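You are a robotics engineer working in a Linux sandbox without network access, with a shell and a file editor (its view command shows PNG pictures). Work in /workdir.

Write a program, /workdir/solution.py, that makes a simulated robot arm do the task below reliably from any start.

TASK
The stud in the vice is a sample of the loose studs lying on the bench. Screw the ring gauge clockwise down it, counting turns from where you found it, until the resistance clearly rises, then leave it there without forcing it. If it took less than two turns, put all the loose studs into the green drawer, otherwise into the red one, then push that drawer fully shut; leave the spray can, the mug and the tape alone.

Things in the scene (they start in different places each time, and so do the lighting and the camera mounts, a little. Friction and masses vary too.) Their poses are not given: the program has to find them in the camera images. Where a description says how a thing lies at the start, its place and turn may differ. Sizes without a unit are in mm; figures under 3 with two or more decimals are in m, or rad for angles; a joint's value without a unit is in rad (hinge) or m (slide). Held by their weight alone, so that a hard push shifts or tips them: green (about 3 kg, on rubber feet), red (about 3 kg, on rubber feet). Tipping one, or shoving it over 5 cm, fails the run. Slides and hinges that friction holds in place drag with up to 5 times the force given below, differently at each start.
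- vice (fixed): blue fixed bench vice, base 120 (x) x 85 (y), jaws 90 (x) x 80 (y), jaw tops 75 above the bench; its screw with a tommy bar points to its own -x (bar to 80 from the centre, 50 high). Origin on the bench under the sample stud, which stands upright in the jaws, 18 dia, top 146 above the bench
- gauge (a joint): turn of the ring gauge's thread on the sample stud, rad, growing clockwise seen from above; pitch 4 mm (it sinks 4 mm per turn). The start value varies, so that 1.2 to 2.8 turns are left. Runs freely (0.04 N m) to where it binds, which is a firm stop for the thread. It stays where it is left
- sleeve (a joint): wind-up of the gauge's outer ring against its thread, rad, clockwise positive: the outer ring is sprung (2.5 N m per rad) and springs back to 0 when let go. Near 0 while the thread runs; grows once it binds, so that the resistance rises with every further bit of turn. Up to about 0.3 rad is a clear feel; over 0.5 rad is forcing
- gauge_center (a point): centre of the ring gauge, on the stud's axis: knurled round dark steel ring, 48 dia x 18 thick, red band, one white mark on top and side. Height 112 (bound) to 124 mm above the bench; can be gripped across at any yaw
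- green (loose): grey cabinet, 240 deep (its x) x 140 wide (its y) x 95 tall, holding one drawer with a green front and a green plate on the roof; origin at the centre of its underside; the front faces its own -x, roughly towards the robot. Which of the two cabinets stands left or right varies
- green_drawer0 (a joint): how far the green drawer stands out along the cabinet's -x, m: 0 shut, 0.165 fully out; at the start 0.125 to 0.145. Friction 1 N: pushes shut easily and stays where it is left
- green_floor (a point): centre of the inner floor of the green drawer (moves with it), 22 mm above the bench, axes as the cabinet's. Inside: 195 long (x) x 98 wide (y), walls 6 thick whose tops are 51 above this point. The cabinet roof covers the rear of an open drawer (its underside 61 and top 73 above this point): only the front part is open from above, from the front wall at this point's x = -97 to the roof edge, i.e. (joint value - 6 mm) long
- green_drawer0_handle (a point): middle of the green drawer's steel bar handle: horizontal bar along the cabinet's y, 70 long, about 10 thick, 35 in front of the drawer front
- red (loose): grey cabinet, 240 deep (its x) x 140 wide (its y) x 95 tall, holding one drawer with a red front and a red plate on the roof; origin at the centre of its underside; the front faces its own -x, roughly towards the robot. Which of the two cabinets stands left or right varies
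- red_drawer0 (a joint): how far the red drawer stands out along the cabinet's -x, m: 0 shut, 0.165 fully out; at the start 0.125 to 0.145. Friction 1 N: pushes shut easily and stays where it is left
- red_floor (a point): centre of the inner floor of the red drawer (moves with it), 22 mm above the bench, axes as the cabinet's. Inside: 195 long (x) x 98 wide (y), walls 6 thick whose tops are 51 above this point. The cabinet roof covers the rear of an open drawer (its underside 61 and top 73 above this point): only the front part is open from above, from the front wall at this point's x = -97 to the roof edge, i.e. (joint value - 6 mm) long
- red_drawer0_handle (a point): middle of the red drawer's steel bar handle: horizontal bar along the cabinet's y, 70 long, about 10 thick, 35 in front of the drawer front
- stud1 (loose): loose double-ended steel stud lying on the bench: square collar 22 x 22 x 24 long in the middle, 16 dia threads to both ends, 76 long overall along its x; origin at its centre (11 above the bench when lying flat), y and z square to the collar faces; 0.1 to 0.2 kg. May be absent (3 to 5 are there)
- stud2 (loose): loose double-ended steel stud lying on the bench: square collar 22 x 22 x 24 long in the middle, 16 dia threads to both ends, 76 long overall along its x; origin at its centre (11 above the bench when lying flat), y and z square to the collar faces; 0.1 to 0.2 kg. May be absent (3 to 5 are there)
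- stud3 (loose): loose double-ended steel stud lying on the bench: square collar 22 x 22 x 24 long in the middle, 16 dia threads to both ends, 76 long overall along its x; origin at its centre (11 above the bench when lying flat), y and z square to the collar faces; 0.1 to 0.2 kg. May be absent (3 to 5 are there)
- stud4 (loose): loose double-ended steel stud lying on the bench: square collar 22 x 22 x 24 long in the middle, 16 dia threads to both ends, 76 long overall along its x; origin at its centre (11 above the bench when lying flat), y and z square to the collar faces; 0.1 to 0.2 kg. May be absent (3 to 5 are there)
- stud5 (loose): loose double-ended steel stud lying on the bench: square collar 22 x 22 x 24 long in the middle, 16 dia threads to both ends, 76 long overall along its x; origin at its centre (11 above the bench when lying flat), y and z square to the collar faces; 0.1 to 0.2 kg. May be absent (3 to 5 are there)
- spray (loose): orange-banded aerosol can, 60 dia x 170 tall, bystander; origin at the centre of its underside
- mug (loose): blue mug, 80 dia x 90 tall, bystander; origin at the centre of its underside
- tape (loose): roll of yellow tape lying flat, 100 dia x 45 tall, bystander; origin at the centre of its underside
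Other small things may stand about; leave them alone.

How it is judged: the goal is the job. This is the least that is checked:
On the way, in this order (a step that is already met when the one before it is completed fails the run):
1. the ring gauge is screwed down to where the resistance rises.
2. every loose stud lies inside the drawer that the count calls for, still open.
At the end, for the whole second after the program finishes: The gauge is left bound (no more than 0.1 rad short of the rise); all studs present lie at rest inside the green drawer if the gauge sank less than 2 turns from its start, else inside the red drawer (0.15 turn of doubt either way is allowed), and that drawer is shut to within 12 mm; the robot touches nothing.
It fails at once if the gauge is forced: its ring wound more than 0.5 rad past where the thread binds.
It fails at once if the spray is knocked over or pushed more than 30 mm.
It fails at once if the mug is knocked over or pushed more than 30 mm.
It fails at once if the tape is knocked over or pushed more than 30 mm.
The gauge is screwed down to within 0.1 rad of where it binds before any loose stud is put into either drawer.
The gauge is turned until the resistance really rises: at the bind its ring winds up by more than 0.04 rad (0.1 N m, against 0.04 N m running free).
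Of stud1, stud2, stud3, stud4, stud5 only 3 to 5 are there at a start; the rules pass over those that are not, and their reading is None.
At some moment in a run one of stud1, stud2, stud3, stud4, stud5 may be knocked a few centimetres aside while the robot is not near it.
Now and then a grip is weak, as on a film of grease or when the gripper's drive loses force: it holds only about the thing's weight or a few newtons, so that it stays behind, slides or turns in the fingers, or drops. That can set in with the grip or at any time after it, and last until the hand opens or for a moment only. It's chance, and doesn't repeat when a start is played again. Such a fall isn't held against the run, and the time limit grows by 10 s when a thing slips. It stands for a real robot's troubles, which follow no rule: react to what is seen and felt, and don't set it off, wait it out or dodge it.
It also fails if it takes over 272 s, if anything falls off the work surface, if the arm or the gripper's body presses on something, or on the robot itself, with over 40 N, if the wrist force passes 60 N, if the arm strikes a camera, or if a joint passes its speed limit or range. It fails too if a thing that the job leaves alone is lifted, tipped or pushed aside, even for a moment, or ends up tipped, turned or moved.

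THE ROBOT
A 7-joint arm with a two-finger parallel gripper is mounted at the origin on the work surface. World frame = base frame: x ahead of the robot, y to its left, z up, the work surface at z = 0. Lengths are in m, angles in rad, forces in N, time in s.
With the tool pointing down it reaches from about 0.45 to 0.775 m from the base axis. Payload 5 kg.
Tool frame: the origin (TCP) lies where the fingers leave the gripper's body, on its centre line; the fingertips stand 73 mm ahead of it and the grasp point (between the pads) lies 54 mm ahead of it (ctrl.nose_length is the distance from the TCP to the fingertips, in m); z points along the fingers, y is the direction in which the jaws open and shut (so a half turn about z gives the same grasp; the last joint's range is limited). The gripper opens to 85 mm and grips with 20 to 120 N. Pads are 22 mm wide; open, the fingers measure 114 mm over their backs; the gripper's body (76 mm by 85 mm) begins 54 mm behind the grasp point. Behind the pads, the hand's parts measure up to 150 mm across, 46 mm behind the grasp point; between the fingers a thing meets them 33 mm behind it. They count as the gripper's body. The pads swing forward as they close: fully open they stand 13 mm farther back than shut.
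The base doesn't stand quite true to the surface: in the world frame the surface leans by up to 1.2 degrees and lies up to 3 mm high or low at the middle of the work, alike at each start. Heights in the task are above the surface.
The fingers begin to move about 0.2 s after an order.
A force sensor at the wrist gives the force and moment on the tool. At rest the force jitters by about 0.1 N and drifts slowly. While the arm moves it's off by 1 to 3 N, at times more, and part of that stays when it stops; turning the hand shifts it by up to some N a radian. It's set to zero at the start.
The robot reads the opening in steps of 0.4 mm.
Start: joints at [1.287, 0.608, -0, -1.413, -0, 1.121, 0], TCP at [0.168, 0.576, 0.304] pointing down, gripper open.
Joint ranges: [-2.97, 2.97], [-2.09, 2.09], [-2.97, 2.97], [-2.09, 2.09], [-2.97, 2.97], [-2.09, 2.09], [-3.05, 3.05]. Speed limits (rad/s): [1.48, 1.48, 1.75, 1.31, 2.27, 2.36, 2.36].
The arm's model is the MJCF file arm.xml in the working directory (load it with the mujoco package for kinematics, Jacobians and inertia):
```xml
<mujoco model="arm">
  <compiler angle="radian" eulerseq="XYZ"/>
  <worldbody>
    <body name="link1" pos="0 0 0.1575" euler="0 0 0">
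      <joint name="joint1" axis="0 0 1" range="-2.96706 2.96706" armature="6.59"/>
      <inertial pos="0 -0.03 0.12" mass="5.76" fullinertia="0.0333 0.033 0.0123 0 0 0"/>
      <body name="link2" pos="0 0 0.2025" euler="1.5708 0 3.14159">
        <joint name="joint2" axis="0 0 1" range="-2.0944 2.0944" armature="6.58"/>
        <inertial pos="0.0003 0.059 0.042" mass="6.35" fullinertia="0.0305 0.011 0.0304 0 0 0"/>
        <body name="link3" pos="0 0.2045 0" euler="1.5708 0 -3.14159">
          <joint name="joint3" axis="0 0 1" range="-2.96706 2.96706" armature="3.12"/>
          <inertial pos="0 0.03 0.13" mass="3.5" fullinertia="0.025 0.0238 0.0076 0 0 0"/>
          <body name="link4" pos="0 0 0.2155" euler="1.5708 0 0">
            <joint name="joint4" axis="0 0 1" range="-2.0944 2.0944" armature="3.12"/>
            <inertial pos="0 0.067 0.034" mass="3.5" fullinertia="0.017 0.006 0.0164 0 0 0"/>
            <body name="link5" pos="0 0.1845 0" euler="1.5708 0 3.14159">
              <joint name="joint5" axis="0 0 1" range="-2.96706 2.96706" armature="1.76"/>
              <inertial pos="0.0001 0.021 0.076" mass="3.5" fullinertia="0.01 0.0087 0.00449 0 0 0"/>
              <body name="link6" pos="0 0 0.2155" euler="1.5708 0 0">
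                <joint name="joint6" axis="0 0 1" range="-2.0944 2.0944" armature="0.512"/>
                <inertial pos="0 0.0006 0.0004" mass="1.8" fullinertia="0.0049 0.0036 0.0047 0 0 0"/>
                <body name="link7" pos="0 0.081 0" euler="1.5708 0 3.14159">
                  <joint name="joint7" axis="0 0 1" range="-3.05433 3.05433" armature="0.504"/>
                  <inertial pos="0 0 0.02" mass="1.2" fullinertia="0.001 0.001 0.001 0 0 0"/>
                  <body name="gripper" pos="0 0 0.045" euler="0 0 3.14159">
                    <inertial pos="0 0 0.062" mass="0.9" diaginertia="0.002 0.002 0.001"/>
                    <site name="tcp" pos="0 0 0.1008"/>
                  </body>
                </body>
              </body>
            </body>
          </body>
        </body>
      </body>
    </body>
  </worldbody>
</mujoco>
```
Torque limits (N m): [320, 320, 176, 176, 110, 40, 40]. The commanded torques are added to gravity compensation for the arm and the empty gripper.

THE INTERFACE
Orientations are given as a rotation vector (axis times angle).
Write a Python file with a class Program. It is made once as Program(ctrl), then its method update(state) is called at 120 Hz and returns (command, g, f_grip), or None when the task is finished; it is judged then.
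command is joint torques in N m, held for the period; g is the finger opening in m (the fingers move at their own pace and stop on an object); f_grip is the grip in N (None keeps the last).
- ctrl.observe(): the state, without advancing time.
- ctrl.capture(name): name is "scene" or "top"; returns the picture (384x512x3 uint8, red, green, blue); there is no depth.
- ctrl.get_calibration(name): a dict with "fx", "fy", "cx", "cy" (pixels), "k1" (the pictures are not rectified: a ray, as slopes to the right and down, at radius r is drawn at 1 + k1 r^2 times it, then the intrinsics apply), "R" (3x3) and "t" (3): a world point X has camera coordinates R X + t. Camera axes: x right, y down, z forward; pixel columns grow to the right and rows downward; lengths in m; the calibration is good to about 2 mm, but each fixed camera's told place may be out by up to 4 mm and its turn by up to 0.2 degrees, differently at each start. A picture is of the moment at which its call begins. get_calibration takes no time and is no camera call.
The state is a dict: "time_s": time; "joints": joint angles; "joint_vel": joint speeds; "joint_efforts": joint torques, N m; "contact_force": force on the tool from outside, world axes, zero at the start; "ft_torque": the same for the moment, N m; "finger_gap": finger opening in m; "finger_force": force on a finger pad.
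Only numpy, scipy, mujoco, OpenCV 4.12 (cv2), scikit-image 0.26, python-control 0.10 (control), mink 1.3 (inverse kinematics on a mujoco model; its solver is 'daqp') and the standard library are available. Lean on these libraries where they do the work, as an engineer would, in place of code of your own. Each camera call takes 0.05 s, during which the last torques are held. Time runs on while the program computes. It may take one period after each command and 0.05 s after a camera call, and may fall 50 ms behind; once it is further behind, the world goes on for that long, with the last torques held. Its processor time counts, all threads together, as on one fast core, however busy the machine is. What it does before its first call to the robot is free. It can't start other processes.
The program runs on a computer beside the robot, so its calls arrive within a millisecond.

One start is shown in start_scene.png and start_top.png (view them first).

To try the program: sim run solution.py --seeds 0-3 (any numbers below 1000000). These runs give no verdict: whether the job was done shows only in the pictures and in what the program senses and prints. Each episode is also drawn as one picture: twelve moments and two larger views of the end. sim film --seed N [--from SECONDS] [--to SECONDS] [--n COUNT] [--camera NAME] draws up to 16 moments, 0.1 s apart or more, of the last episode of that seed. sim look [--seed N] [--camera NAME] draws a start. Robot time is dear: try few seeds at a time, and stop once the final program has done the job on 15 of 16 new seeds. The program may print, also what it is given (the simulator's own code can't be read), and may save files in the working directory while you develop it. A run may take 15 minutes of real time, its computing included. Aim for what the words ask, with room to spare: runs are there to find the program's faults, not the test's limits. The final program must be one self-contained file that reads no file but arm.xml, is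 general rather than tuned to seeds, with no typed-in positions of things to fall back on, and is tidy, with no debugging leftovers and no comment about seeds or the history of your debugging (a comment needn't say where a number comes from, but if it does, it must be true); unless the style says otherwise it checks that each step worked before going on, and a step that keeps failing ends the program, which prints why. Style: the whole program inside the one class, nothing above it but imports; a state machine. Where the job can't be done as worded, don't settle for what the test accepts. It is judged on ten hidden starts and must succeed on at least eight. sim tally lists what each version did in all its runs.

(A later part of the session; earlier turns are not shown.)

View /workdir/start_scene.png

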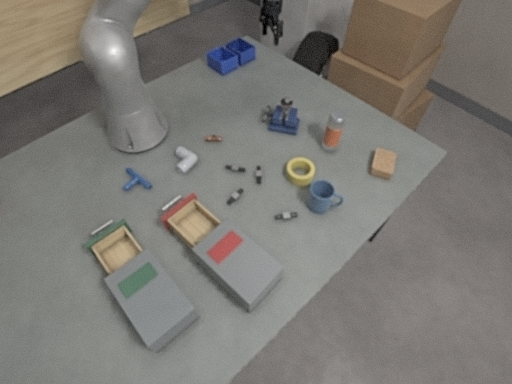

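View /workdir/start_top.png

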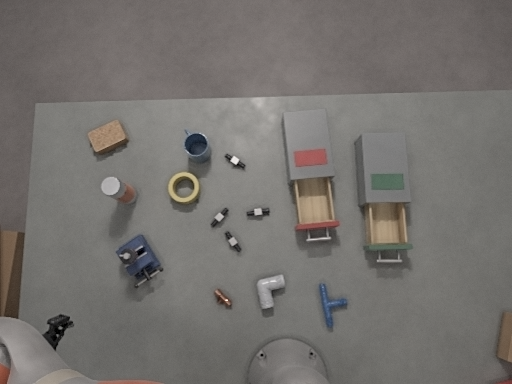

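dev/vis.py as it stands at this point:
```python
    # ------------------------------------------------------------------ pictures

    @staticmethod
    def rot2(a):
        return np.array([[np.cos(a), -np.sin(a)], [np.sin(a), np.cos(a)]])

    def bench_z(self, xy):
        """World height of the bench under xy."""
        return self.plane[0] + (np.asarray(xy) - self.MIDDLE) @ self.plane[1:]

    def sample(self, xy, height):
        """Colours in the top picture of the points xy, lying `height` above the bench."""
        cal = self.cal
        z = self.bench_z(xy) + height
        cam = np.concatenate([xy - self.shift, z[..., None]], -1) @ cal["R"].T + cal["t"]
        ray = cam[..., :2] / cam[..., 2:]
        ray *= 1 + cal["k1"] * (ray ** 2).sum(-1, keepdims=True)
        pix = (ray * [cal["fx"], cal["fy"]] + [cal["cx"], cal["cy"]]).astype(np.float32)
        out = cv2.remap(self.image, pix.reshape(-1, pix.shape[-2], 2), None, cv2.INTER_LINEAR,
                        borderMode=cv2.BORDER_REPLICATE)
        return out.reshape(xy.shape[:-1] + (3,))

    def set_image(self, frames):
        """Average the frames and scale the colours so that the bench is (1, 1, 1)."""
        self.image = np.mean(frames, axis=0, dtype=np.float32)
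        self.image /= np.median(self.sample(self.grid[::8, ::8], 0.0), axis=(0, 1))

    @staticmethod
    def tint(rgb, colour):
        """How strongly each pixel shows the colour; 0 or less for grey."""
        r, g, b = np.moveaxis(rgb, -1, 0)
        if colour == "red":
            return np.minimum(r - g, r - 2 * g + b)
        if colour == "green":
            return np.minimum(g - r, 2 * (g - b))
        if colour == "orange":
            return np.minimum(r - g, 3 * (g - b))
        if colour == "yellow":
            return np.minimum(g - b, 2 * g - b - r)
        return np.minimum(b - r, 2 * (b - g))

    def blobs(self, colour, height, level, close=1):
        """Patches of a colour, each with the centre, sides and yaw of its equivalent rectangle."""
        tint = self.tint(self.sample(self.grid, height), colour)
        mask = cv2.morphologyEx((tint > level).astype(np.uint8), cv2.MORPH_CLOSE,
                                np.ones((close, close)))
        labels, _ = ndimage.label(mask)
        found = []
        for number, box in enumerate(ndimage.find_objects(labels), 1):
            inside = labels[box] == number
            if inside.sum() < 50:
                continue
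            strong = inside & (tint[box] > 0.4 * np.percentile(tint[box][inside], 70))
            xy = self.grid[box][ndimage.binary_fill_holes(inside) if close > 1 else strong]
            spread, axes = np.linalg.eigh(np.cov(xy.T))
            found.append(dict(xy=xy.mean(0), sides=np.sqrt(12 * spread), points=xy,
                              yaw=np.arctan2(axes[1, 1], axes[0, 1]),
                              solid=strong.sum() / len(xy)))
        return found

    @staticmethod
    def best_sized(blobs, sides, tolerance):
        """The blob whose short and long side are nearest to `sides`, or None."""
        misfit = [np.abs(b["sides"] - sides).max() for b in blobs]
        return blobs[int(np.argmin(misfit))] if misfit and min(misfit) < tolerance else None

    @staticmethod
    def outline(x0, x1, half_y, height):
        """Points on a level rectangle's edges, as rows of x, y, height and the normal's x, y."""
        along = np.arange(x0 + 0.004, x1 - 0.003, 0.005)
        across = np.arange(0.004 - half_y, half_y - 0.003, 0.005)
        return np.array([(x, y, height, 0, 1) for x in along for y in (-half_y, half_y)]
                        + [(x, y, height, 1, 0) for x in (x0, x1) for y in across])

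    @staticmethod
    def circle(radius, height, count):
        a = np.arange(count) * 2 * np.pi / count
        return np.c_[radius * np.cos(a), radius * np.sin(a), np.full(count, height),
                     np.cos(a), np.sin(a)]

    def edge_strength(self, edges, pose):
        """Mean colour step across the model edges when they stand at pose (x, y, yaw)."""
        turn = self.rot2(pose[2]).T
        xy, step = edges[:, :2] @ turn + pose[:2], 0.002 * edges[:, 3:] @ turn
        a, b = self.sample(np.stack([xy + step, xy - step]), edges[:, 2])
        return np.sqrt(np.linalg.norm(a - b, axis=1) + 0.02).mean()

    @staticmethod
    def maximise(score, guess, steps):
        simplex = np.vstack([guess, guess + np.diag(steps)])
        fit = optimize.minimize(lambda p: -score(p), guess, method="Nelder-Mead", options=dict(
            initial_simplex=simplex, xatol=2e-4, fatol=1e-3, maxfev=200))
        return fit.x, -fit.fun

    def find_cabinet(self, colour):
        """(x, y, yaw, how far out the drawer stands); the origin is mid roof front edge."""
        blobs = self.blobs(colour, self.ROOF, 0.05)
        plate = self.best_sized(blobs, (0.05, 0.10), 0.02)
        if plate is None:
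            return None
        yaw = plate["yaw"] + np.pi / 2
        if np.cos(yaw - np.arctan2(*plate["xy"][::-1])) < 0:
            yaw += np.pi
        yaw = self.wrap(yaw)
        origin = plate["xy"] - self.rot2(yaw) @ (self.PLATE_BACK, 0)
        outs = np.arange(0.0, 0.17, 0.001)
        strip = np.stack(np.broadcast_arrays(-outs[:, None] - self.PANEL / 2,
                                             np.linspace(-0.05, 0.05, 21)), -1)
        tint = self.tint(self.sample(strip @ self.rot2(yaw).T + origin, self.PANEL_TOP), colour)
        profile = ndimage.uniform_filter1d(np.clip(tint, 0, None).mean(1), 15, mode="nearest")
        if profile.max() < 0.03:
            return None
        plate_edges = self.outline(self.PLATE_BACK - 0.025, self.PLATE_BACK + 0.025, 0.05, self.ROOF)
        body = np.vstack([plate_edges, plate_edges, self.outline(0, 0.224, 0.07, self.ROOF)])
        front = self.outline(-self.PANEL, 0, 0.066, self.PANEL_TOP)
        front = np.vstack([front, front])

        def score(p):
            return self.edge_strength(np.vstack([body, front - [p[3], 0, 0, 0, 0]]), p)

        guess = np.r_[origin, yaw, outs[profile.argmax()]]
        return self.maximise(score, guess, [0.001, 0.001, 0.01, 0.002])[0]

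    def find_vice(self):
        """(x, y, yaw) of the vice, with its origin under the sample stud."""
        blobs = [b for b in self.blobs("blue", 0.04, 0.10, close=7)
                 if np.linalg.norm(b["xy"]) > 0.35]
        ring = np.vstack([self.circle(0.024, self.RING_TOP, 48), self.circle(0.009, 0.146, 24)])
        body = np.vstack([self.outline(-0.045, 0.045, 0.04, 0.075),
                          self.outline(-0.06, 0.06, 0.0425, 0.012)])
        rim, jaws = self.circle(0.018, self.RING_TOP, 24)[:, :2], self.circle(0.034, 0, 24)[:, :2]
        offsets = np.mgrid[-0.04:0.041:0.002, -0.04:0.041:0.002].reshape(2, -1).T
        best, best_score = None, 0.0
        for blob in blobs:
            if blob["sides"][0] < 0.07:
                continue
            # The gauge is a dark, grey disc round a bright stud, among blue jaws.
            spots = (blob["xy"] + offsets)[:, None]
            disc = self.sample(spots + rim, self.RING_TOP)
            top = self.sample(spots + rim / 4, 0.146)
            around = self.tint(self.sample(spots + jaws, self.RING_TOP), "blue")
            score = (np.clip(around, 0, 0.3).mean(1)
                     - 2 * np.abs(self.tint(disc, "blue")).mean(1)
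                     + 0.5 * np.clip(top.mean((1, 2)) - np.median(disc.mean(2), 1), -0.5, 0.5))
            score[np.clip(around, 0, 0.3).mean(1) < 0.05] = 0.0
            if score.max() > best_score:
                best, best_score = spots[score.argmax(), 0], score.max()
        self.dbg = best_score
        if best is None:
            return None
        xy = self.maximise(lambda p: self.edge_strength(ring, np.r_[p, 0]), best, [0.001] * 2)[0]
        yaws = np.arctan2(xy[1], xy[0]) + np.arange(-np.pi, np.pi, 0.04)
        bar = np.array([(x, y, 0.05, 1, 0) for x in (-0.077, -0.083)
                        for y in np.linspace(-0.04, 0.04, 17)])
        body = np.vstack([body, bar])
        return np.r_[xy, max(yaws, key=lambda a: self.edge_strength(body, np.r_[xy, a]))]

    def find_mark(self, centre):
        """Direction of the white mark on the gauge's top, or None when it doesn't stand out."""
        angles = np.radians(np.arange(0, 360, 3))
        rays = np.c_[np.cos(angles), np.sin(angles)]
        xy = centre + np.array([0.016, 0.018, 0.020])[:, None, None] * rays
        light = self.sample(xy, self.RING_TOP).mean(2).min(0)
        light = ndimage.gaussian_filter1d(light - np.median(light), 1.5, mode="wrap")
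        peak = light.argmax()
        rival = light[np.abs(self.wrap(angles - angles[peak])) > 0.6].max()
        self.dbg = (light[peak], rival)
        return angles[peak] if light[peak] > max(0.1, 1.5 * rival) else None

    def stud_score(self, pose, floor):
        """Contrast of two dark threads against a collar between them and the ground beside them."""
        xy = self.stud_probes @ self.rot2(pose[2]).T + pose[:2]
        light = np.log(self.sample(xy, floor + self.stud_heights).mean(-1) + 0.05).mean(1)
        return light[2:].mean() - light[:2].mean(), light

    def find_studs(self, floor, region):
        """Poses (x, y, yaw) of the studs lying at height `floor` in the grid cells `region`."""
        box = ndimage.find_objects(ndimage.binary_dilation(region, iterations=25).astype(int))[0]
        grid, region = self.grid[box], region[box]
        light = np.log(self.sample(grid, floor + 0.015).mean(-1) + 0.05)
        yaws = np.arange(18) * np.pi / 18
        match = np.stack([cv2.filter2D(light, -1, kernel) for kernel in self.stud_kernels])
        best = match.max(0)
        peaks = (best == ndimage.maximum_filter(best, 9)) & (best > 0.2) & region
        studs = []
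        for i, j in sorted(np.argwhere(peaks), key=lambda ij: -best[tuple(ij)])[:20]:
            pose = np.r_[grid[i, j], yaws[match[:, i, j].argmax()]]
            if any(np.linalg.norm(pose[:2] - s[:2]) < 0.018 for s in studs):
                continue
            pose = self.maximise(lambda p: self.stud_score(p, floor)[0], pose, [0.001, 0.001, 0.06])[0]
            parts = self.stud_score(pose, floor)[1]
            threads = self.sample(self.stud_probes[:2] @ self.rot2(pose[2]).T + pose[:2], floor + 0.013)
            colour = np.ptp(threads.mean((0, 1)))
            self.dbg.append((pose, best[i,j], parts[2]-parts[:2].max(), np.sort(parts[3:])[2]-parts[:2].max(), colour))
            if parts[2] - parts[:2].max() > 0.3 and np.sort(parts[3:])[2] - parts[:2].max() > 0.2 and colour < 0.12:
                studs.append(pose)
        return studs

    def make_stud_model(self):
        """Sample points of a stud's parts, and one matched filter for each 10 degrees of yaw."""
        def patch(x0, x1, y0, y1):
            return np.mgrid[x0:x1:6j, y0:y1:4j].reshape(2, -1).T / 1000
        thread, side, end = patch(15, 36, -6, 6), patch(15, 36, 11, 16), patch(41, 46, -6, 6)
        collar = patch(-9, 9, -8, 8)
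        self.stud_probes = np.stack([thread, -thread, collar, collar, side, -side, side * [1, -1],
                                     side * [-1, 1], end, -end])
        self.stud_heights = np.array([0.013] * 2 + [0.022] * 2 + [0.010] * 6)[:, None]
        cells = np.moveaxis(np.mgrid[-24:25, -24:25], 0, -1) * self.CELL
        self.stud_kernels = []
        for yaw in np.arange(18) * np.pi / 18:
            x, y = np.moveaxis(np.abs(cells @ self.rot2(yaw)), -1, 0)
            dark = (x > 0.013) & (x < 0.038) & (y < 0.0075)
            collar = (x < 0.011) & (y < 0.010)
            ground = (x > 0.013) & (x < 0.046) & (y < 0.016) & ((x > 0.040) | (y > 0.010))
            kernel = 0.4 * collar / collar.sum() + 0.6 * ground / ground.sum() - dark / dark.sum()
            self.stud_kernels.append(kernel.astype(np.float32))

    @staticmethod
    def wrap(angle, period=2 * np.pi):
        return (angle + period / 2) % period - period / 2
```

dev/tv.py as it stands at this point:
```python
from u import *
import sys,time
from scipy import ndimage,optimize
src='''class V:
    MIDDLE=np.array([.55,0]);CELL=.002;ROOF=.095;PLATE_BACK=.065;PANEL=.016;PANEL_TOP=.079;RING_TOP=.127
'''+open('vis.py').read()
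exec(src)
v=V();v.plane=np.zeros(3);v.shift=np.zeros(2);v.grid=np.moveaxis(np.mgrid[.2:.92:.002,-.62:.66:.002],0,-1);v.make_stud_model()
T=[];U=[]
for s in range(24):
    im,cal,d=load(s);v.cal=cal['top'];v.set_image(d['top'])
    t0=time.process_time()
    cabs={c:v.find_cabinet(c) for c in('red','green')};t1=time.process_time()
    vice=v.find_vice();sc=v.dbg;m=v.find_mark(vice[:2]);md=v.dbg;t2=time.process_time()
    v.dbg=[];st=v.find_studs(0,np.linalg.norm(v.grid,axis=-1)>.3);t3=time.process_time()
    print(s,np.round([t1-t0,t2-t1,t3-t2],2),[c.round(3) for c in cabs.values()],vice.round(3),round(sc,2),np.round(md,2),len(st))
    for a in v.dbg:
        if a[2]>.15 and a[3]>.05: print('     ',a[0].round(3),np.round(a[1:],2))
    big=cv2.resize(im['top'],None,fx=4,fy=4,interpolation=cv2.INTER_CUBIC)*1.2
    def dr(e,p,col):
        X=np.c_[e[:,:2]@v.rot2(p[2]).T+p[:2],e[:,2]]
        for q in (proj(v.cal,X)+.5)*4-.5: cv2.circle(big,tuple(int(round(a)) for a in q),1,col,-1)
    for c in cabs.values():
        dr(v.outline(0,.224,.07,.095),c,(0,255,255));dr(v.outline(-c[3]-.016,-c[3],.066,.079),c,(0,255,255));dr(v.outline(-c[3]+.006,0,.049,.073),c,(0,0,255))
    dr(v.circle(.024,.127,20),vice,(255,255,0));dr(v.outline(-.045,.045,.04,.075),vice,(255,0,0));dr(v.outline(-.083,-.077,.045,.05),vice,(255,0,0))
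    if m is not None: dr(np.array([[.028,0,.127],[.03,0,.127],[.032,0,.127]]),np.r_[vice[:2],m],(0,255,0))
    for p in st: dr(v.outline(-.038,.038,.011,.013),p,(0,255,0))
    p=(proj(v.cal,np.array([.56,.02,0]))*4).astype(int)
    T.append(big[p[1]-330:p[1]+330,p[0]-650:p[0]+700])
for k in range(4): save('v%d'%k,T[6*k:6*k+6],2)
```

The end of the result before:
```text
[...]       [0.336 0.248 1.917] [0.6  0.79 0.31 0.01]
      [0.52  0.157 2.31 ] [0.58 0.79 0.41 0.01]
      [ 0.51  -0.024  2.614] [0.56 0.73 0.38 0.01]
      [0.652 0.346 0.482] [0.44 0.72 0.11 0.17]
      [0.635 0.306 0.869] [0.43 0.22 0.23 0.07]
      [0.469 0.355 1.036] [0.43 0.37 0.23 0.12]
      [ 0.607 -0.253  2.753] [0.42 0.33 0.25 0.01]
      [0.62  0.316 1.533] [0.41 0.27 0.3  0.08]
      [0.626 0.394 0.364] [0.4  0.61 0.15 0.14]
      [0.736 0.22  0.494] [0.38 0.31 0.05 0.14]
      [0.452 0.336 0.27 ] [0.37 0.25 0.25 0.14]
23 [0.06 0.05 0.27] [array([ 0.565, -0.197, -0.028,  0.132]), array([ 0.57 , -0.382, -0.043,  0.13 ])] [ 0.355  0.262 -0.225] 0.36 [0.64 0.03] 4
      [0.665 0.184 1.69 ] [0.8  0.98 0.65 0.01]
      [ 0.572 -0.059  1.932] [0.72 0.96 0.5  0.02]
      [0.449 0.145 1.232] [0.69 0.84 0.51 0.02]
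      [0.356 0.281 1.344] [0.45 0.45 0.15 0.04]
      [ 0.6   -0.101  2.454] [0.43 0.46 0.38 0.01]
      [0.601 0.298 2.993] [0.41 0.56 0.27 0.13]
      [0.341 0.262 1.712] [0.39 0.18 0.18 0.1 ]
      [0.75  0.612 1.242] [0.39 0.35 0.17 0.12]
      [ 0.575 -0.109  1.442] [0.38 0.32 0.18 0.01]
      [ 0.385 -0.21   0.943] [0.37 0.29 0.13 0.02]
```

```bash
cd /workdir/dev; python - <<'E'
s=open('vis.py').read()
a=s.index("    def find_vice"); b=s.index("    def find_mark")
s=s[:a]+'''    def ring_mean(self, values, inner, outer):
        """Mean of a grid of values over a ring round each cell."""
        radius = np.hypot(*np.mgrid[-28:29, -28:29]) * self.CELL
        kernel = ((radius >= inner) & (radius <= outer)).astype(np.float32)
        return cv2.filter2D(values, -1, kernel / kernel.sum())

    def find_vice(self):
        """(x, y, yaw) of the vice: a dark grey disc round a bright stud, among blue jaws."""
        level = self.sample(self.grid, self.RING_TOP)
        blue = self.tint(level, "blue")
        jaws = self.ring_mean(np.clip(blue, 0, 0.3), 0.028, 0.040)
        stud = self.ring_mean(self.sample(self.grid, self.STUD_TOP).mean(-1), 0, 0.006)
        disc = self.ring_mean(level.mean(-1), 0.015, 0.021)
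        score = (jaws - 2 * self.ring_mean(np.abs(blue), 0, 0.021)
                 + 0.5 * np.clip(stud - disc, -0.5, 0.5)) * (jaws > 0.06)
        self.dbg = score.max()
        if score.max() < 0.15:
            return None
        ring = np.vstack([self.circle(0.024, self.RING_TOP, 48), self.circle(0.009, self.STUD_TOP, 24)])
        guess = self.grid.reshape(-1, 2)[score.argmax()]
        xy = self.maximise(lambda p: self.edge_strength(ring, np.r_[p, 0]), guess, [0.001] * 2)[0]
        bar = [(x, y, 0.05, 1, 0) for x in (-0.077, -0.083) for y in np.linspace(-0.04, 0.04, 17)]
        body = np.vstack([self.outline(-0.045, 0.045, 0.04, 0.075),
                          self.outline(-0.06, 0.06, 0.0425, 0.012), bar])
        yaws = np.arange(-np.pi, np.pi, 0.04)
        return np.r_[xy, max(yaws, key=lambda a: self.edge_strength(body, np.r_[xy, a]))]

'''+s[b:]
a=s.index("    def stud_score"); b=s.index("    def make_stud_model")
s=s[:a]+'''    def stud_parts(self, pose, floor):
        """Mean colours of a stud's two threads, its collar and six patches of ground round it."""
        xy = self.stud_probes @ self.rot2(pose[2]).T + pose[:2]
        return self.sample(xy, floor + self.stud_heights).mean(1)

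    def stud_contrast(self, pose, floor):
        light = np.log(self.stud_parts(pose, floor).mean(1) + 0.05)
        return light[2:].mean() + 0.15 * light[2] - 1.15 * light[:2].mean()

    def find_studs(self, floor, region):
        """Poses (x, y, yaw) of the studs that lie at height `floor` in the grid cells `region`."""
        rows, cols = np.nonzero(region)
        box = np.s_[max(rows.min() - 24, 0):rows.max() + 25, max(cols.min() - 24, 0):cols.max() + 25]
        grid = self.grid[box]
        light = np.log(self.sample(grid, floor + 0.015).mean(-1) + 0.05)
        match = np.stack([cv2.filter2D(light, -1, kernel) for kernel in self.stud_kernels])
        best = match.max(0)
        peaks = (best == ndimage.maximum_filter(best, 7)) & (best > 0.25) & region[box]
        found = []
        for i, j in sorted(np.argwhere(peaks), key=lambda ij: -best[tuple(ij)])[:25]:
            pose = np.r_[grid[i, j], match[:, i, j].argmax() * np.pi / len(match)]
            if np.ptp(self.stud_parts(pose, floor)[:2], axis=1).max() > 0.15:
                continue
            pose = self.maximise(lambda p: self.stud_contrast(p, floor), pose, [0.001, 0.001, 0.06])[0]
            parts = self.stud_parts(pose, floor)
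            light = np.log(parts.mean(1) + 0.05)
            lift = light[2:] - light[:2].max()
            grey = np.ptp(parts[:3], axis=1).max() < (0.07 if floor != self.FLOOR else 0.2)
            self.dbg.append((pose, best[i,j], lift[0], np.sort(lift[1:])[2], np.ptp(parts[:3], axis=1).max(),parts[:2].mean(1).max(),parts[2].mean()))
            if grey and lift[0] > 0.3 and np.sort(lift[1:])[2] > 0.18:
                found.append((pose, lift[0] + lift[1:].mean()))
        return self.without_overlaps(found[:10])

    def without_overlaps(self, found):
        """The best-scoring set of studs that don't overlap (two neighbours' threads mimic a third)."""
        along = np.linspace(-0.03, 0.03, 13)[:, None]
        axes = [pose[:2] + along * self.rot2(pose[2])[:, 0] for pose, _ in found]
        sets = [[]]
        for i, axis in enumerate(axes):
            sets += [s + [i] for s in sets if all(cdist(axis, axes[j]).min() > 0.012 for j in s)]
        return [found[i][0] for i in max(sets, key=lambda s: sum(found[i][1] ** 2 for i in s))]

'''+s[b:]
s=s.replace("[thread, -thread, collar, collar, side,","[thread, -thread, collar, side,").replace("[0.022] * 2","[0.022]")
open('vis.py','w').write(s)
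s=open('tv.py').read()
s=s.replace("RING_TOP=.127","RING_TOP=.127;STUD_TOP=.146;FLOOR=.022").replace("import sys,time","import sys,time\nfrom scipy.spatial.distance import cdist")
s=s.replace("v.find_studs(0,np.linalg.norm(v.grid,axis=-1)>.3)","v.find_studs(0,(np.linalg.norm(v.grid,axis=-1)>.3)&(np.linalg.norm(v.grid-vice[:2],axis=-1)>.05))")
s=s.replace("if a[2]>.15 and a[3]>.05: print('     ',","if a[2]>.25 and a[3]>.12 and (not any(a[0] is p for p in st) or a[4]>.04 or a[2]<.5): print('     ',any(a[0] is p for p in st),")
open('tv.py','w').write(s)
E
python tv.py
```

View /workdir/pics/v0.png

```text
0 [0.07 0.09 0.27] [array([ 0.619, -0.08 , -0.083,  0.129]), array([ 0.581, -0.315,  0.033,  0.14 ])] [ 0.349  0.355 -0.582] 0.37 [0.43 0.14] 4
      False [0.683 0.307 0.419] [0.33 0.38 0.18 0.14 0.7  1.04]
1 [0.06 0.09 0.24] [array([ 0.604, -0.096,  0.016,  0.134]), array([ 0.545, -0.306, -0.009,  0.132])] [0.342 0.37  0.418] 0.35 [0.81 0.11] 6
      True [ 0.434  0.254 -0.014] [0.59 0.65 0.33 0.04 0.65 1.28]
      True [0.306 0.019 1.256] [0.25 0.31 0.19 0.06 0.93 1.28]
2 [0.05 0.09 0.24] [array([ 0.574, -0.208, -0.057,  0.138]), array([ 0.494, -0.38 , -0.066,  0.134])] [ 0.404  0.291 -0.822] 0.37 [0.51 0.05] 4
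      True [0.449 0.063 2.916] [0.51 0.49 0.47 0.01 0.53 0.9 ]
      False [0.497 0.045 2.623] [0.48 0.53 0.38 0.01 0.55 0.97]
      False [0.575 0.239 1.136] [0.44 0.35 0.34 0.07 0.59 0.85]
      False [0.569 0.241 1.368] [0.42 0.33 0.41 0.09 0.58 0.82]
      False [0.503 0.067 0.155] [0.41 0.44 0.29 0.01 0.59 0.95]
3 [0.05 0.09 0.27] [array([ 0.589, -0.174,  0.003,  0.144]), array([ 0.513, -0.384, -0.045,  0.139])] [ 0.497  0.214 -0.022] 0.41 [0.75 0.06] 5
      False [0.463 0.111 2.194] [0.49 0.55 0.19 0.02 0.56 1.02]
      False [0.638 0.288 1.012] [0.47 0.65 0.23 0.33 0.61 1.21]
      False [0.433 0.162 1.653] [0.43 0.39 0.32 0.06 0.38 0.58]
4 [0.05 0.09 0.27] [array([ 0.613, -0.103, -0.003,  0.132]), array([ 0.559, -0.298, -0.048,  0.144])] [ 0.569  0.363 -0.782] 0.36 [0.55 0.05] 5
      False [0.657 0.135 2.147] [0.48 0.31 0.22 0.01 0.74 1.03]
5 [0.05 0.09 0.25] [array([ 0.576, -0.32 , -0.041,  0.142]), array([ 0.61 , -0.07 , -0.077,  0.142])] [ 0.562  0.331 -0.102] 0.38 [0.85 0.16] 4
      False [0.541 0.227 1.56 ] [0.41 0.28 0.13 0.01 0.83 1.12]
6 [0.05 0.09 0.28] [array([ 0.563, -0.382,  0.068,  0.141]), array([ 0.583, -0.189, -0.021,  0.143])] [0.361 0.327 0.338] 0.37 [0.64 0.08] 4
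      True [0.667 0.007 1.492] [0.44 0.56 0.26 0.05 0.67 1.22]
      False [0.609 0.244 2.448] [0.35 0.33 0.22 0.01 0.6  0.86]
      False [0.609 0.144 1.841] [0.26 0.29 0.13 0.02 0.67 0.91]
7 [0.06 0.1  0.29] [array([ 0.577, -0.179, -0.031,  0.135]), array([ 0.558, -0.385,  0.055,  0.134])] [ 0.457  0.322 -0.462] 0.39 [0.76 0.07] 5
      False [0.478 0.121 0.552] [0.52 0.5  0.33 0.01 0.6  1.02]
      False [0.628 0.024 1.773] [0.5  0.53 0.25 0.01 0.59 1.05]
      False [0.465 0.125 0.993] [0.42 0.36 0.19 0.01 0.68 0.99]
      False [0.43  0.254 0.45 ] [0.37 0.33 0.15 0.05 0.65 0.92]
8 [0.05 0.09 0.27] [array([ 0.547, -0.337, -0.036,  0.134]), array([ 0.6  , -0.128, -0.017,  0.142])] [0.455 0.417 0.258] 0.38 [0.73 0.04] 3
9 [0.06 0.09 0.26] [array([ 0.514, -0.353, -0.065,  0.141]), array([ 0.581, -0.165,  0.068,  0.145])] [0.399 0.357 0.418] 0.34 [0.62 0.18] 4
      True [0.54  0.219 2.109] [0.77 0.85 0.62 0.04 0.5  1.25]
      True [0.582 0.289 1.321] [0.67 0.74 0.49 0.05 0.59 1.3 ]
      False [0.554 0.253 0.472] [0.55 0.44 0.28 0.01 0.66 1.05]
      True [0.627 0.132 0.917] [0.53 0.62 0.39 0.04 0.6  1.16]
      False [0.597 0.086 0.991] [0.43 0.5  0.3  0.01 0.59 1.01]
      False [0.563 0.223 1.197] [0.4  0.31 0.19 0.   0.77 1.07]
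10 [0.05 0.09 0.25] [array([ 0.588, -0.162, -0.025,  0.144]), array([ 0.541, -0.404,  0.061,  0.142])] [ 0.367  0.227 -0.582] 0.37 [0.6  0.07] 3
11 [0.06 0.1  0.27] [array([ 0.626, -0.272,  0.013,  0.141]), array([ 0.598, -0.086, -0.051,  0.127])] [ 0.388  0.362 -0.542] 0.35 [0.51 0.06] 3
      False [0.644 0.107 1.083] [0.56 0.43 0.33 0.01 0.63 0.99]
      False [0.643 0.01  2.006] [0.33 0.3  0.21 0.01 0.71 0.97]
      False [0.621 0.005 1.14 ] [0.32 0.39 0.24 0.02 0.66 0.99]
12 [0.06 0.09 0.25] [array([ 0.594, -0.154,  0.003,  0.133]), array([ 0.543, -0.364, -0.055,  0.13 ])] [ 0.456  0.368 -0.382] 0.37 [0.43 0.04] 4
13 [0.07 0.1  0.29] [array([ 0.606, -0.122,  0.049,  0.134]), array([ 0.55 , -0.329, -0.076,  0.141])] [ 0.537  0.366 -0.302] 0.3 [0.46 0.22] 4
14 [0.06 0.1  0.3 ] [array([ 0.545, -0.324, -0.067,  0.136]), array([ 0.62 , -0.049,  0.037,  0.131])] [0.499 0.404 0.538] 0.34 [0.56 0.07] 5
      True [0.436 0.224 1.189] [0.75 0.85 0.65 0.05 0.44 1.1 ]
      True [0.468 0.137 0.782] [0.73 0.87 0.61 0.06 0.45 1.15]
      True [0.533 0.075 0.486] [0.71 0.85 0.53 0.06 0.49 1.22]
      True [0.525 0.257 2.896] [0.71 0.85 0.55 0.06 0.47 1.15]
      True [0.616 0.136 0.127] [0.7  0.85 0.52 0.06 0.52 1.28]
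      False [0.472 0.256 0.213] [0.56 0.59 0.38 0.01 0.49 0.93]
      False [0.569 0.109 1.022] [0.5  0.54 0.39 0.01 0.57 1.02]
      False [0.744 0.622 1.177] [0.36 0.31 0.14 0.21 0.64 0.89]
15 [0.06 0.1  0.31] [array([ 0.554, -0.37 ,  0.057,  0.142]), array([ 0.596, -0.139, -0.015,  0.123])] [ 0.4    0.351 -0.582] 0.34 [0.54 0.11] 5
      True [0.702 0.018 1.982] [0.68 0.96 0.44 0.05 0.57 1.57]
      True [0.439 0.007 1.719] [0.63 0.89 0.42 0.04 0.57 1.45]
      True [0.518 0.093 2.436] [0.63 0.86 0.41 0.04 0.59 1.46]
      True [0.539 0.011 2.973] [0.6  0.81 0.33 0.04 0.64 1.5 ]
      False [0.529 0.045 1.257] [0.35 0.36 0.17 0.01 0.71 1.04]
      False [ 0.454 -0.041  1.964] [0.33 0.33 0.29 0.01 0.62 0.87]
16 [0.06 0.1  0.29] [array([ 0.61 , -0.091,  0.033,  0.146]), array([ 0.55 , -0.325,  0.06 ,  0.147])] [0.458 0.373 0.138] 0.39 [0.78 0.04] 4
      False [0.589 0.319 1.99 ] [0.33 0.36 0.14 0.28 0.72 1.05]
17 [0.06 0.1  0.29] [array([ 0.523, -0.421,  0.024,  0.127]), array([ 0.576, -0.178,  0.021,  0.142])] [0.427 0.424 0.258] 0.31 [0.59 0.22] 4
18 [0.06 0.1  0.31] [array([ 0.516, -0.396,  0.044,  0.126]), array([ 0.606, -0.183,  0.011,  0.146])] [ 0.468  0.408 -0.182] 0.33 [0.69 0.04] 5
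      True [ 0.537 -0.001  0.365] [0.69 0.89 0.54 0.05 0.5  1.29]
      True [0.47  0.279 1.092] [0.68 0.76 0.46 0.04 0.43 0.98]
      True [0.42  0.182 2.484] [0.67 0.84 0.52 0.04 0.4  1.  ]
      True [0.589 0.088 2.78 ] [0.65 0.82 0.4  0.05 0.5  1.19]
      False [0.54  0.1   3.036] [0.34 0.25 0.19 0.01 0.6  0.79]
      False [0.547 0.117 2.318] [0.32 0.27 0.19 0.01 0.61 0.81]
19 [0.06 0.1  0.26] [array([ 0.514, -0.359,  0.005,  0.136]), array([ 0.597, -0.138,  0.008,  0.14 ])] [0.399 0.46  0.018] 0.37 [0.61 0.02] 4
      False [0.365 0.502 0.63 ] [0.28 0.25 0.16 0.25 0.5  0.66]
20 [0.06 0.1  0.29] [array([ 0.546, -0.37 , -0.027,  0.144]), array([ 0.578, -0.162,  0.086,  0.128])] [0.511 0.433 0.098] 0.38 [0.66 0.03] 4
      False [0.505 0.019 2.288] [0.51 0.44 0.31 0.01 0.64 1.01]
      False [ 0.501 -0.025  0.941] [0.45 0.54 0.26 0.01 0.57 1.01]
      False [ 0.524 -0.031  1.523] [0.44 0.52 0.24 0.01 0.57 0.99]
      False [ 0.545 -0.084  2.347] [0.37 0.26 0.42 0.06 0.53 0.7 ]
21 [0.05 0.09 0.26] [array([ 0.516, -0.355,  0.031,  0.138]), array([ 0.606, -0.129, -0.064,  0.141])] [ 0.338  0.379 -0.182] 0.35 [0.48 0.06] 4
      False [ 0.461 -0.186  2.549] [0.27 0.27 0.16 0.09 0.61 0.82]
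22 [0.05 0.09 0.26] [array([ 0.495, -0.328, -0.064,  0.141]), array([ 0.578, -0.165,  0.056,  0.129])] [0.466 0.377 0.298] 0.36 [0.6  0.12] 6
      True [ 0.606 -0.255  2.773] [0.42 0.4  0.38 0.03 0.48 0.74]
23 [0.06 0.1  0.3 ] [array([ 0.565, -0.197, -0.028,  0.132]), array([ 0.57 , -0.382, -0.043,  0.13 ])] [ 0.355  0.262 -0.222] 0.37 [0.64 0.03] 3
      True [0.665 0.184 1.691] [0.8  0.99 0.66 0.05 0.43 1.25]
      True [ 0.572 -0.059  1.931] [0.72 0.93 0.46 0.06 0.54 1.46]
      True [0.449 0.145 1.23 ] [0.69 0.82 0.49 0.05 0.48 1.16]
      False [ 0.598 -0.101  2.379] [0.43 0.48 0.31 0.02 0.57 0.95]
      False [ 0.575 -0.109  1.412] [0.38 0.29 0.13 0.02 0.55 0.75]
      False [ 0.385 -0.21   0.914] [0.37 0.36 0.13 0.03 0.68 1.  ]
```

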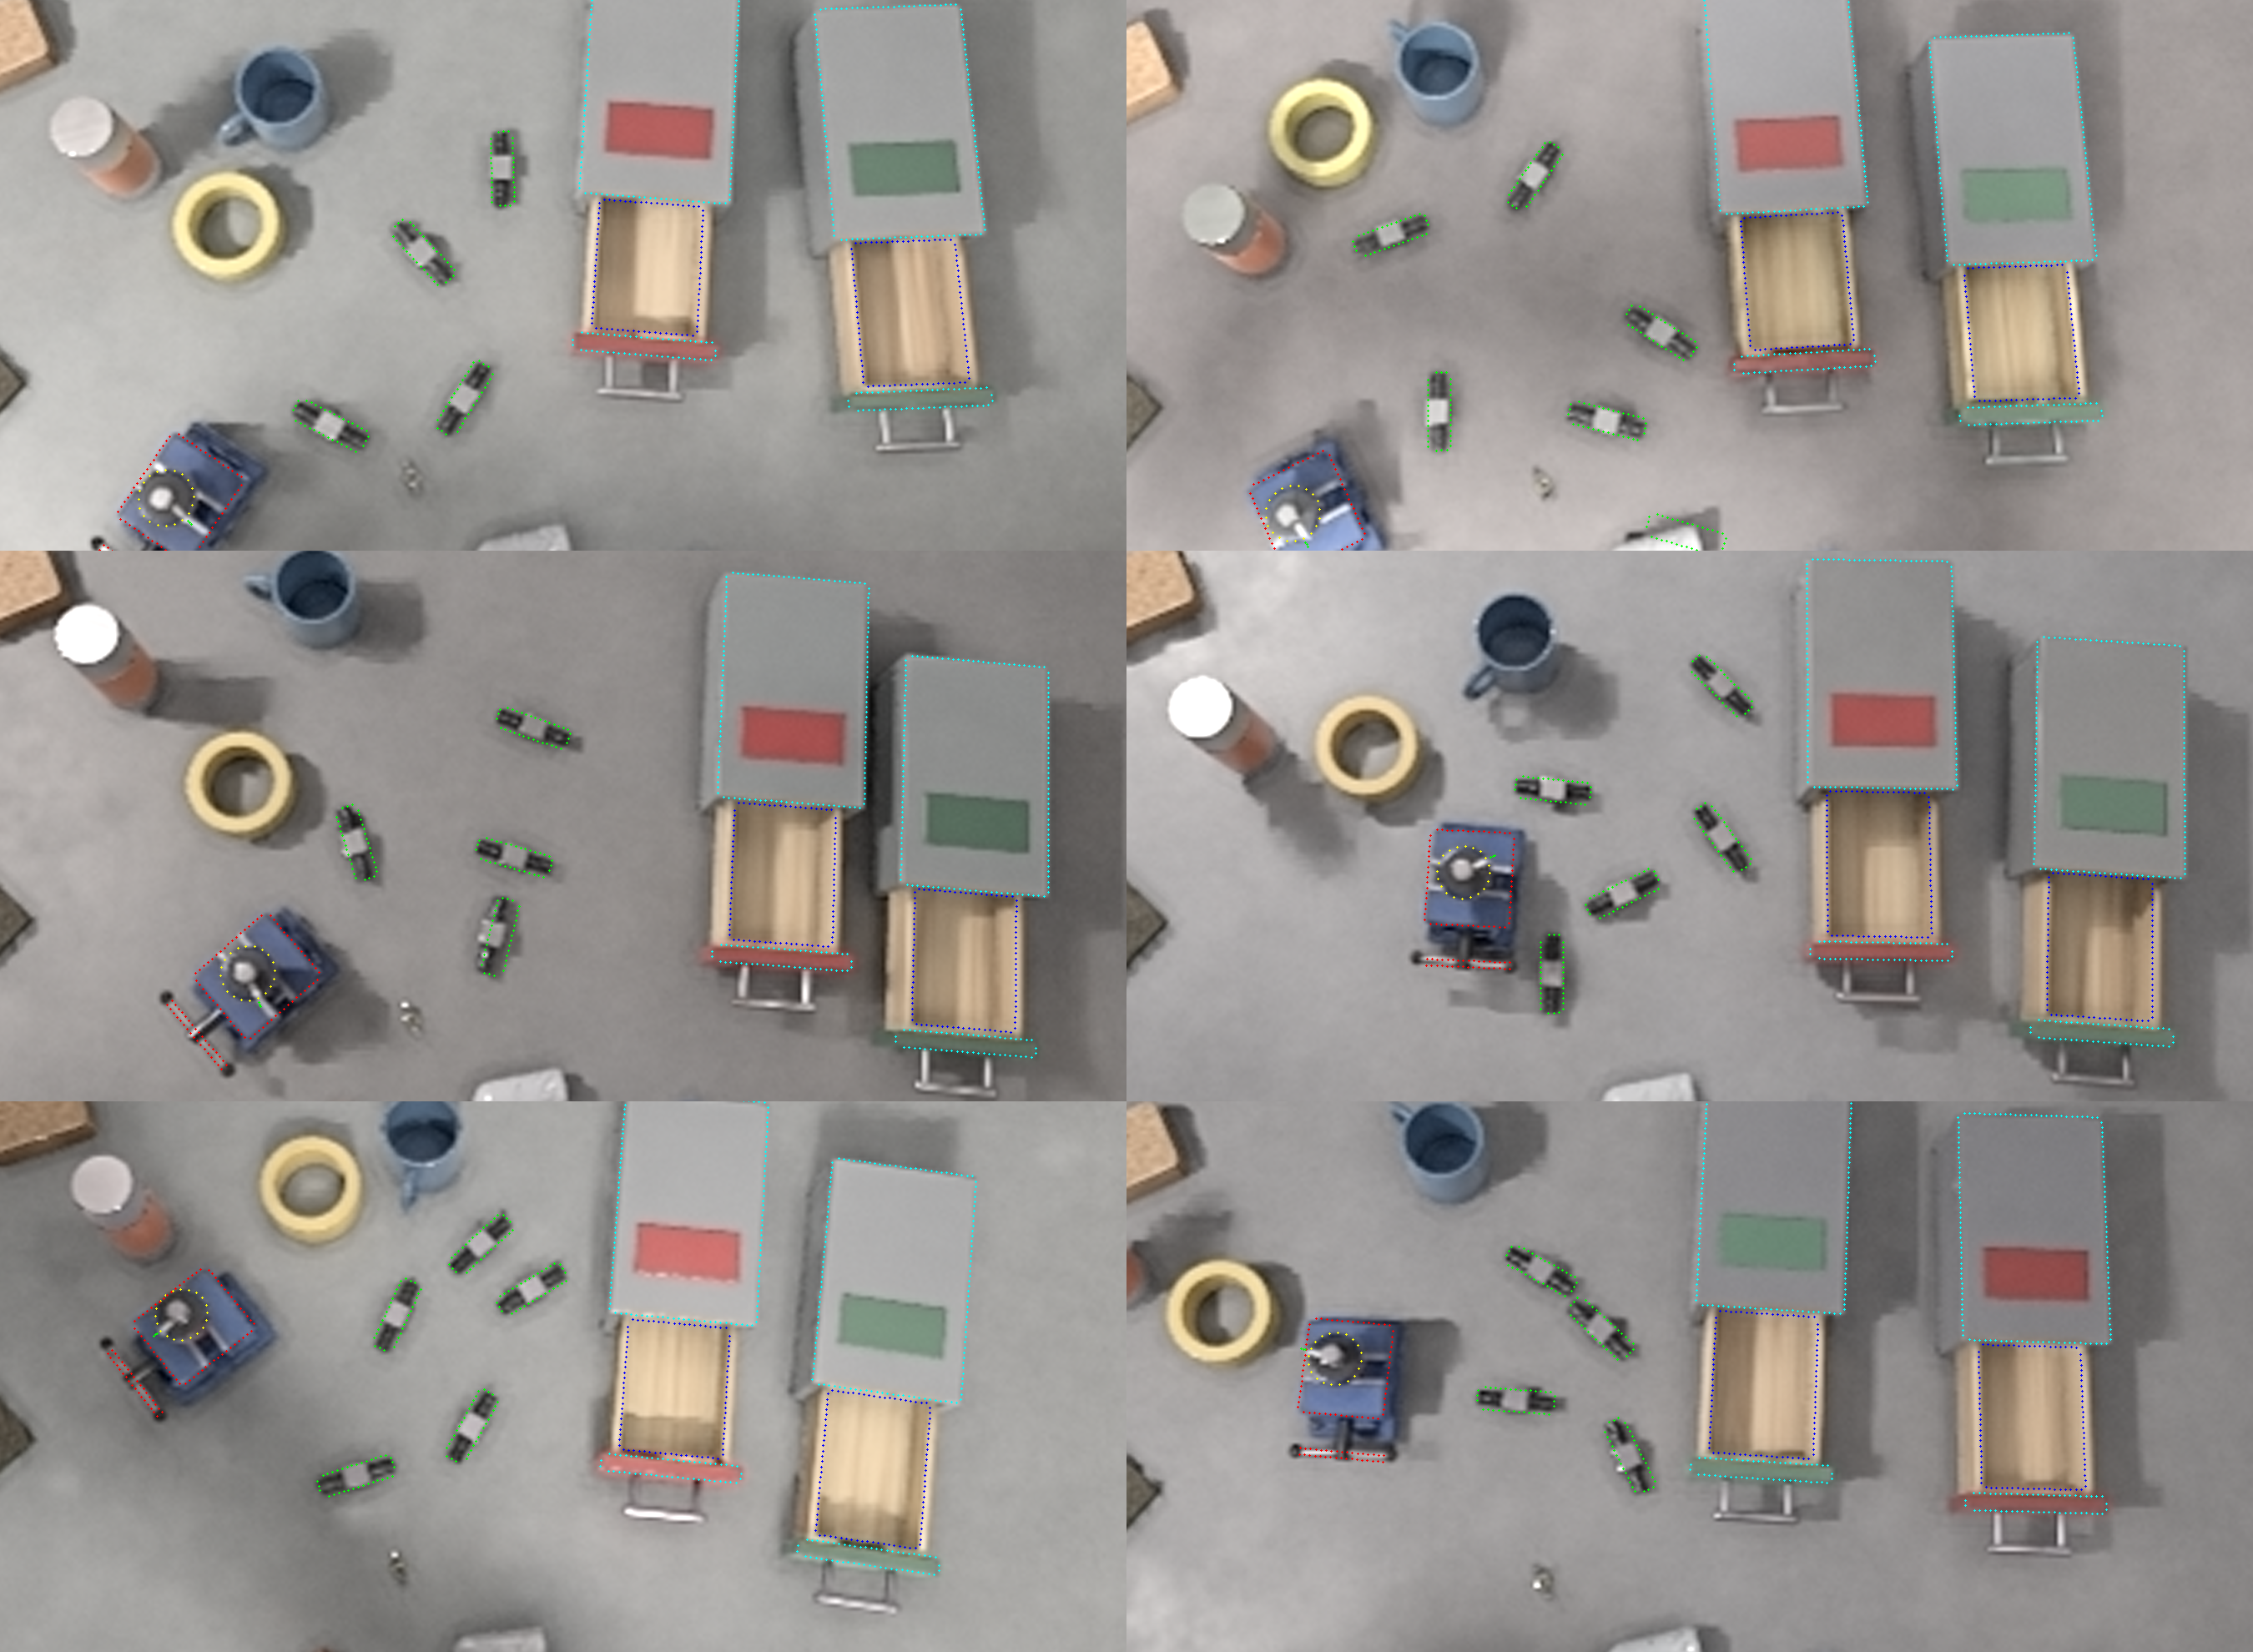

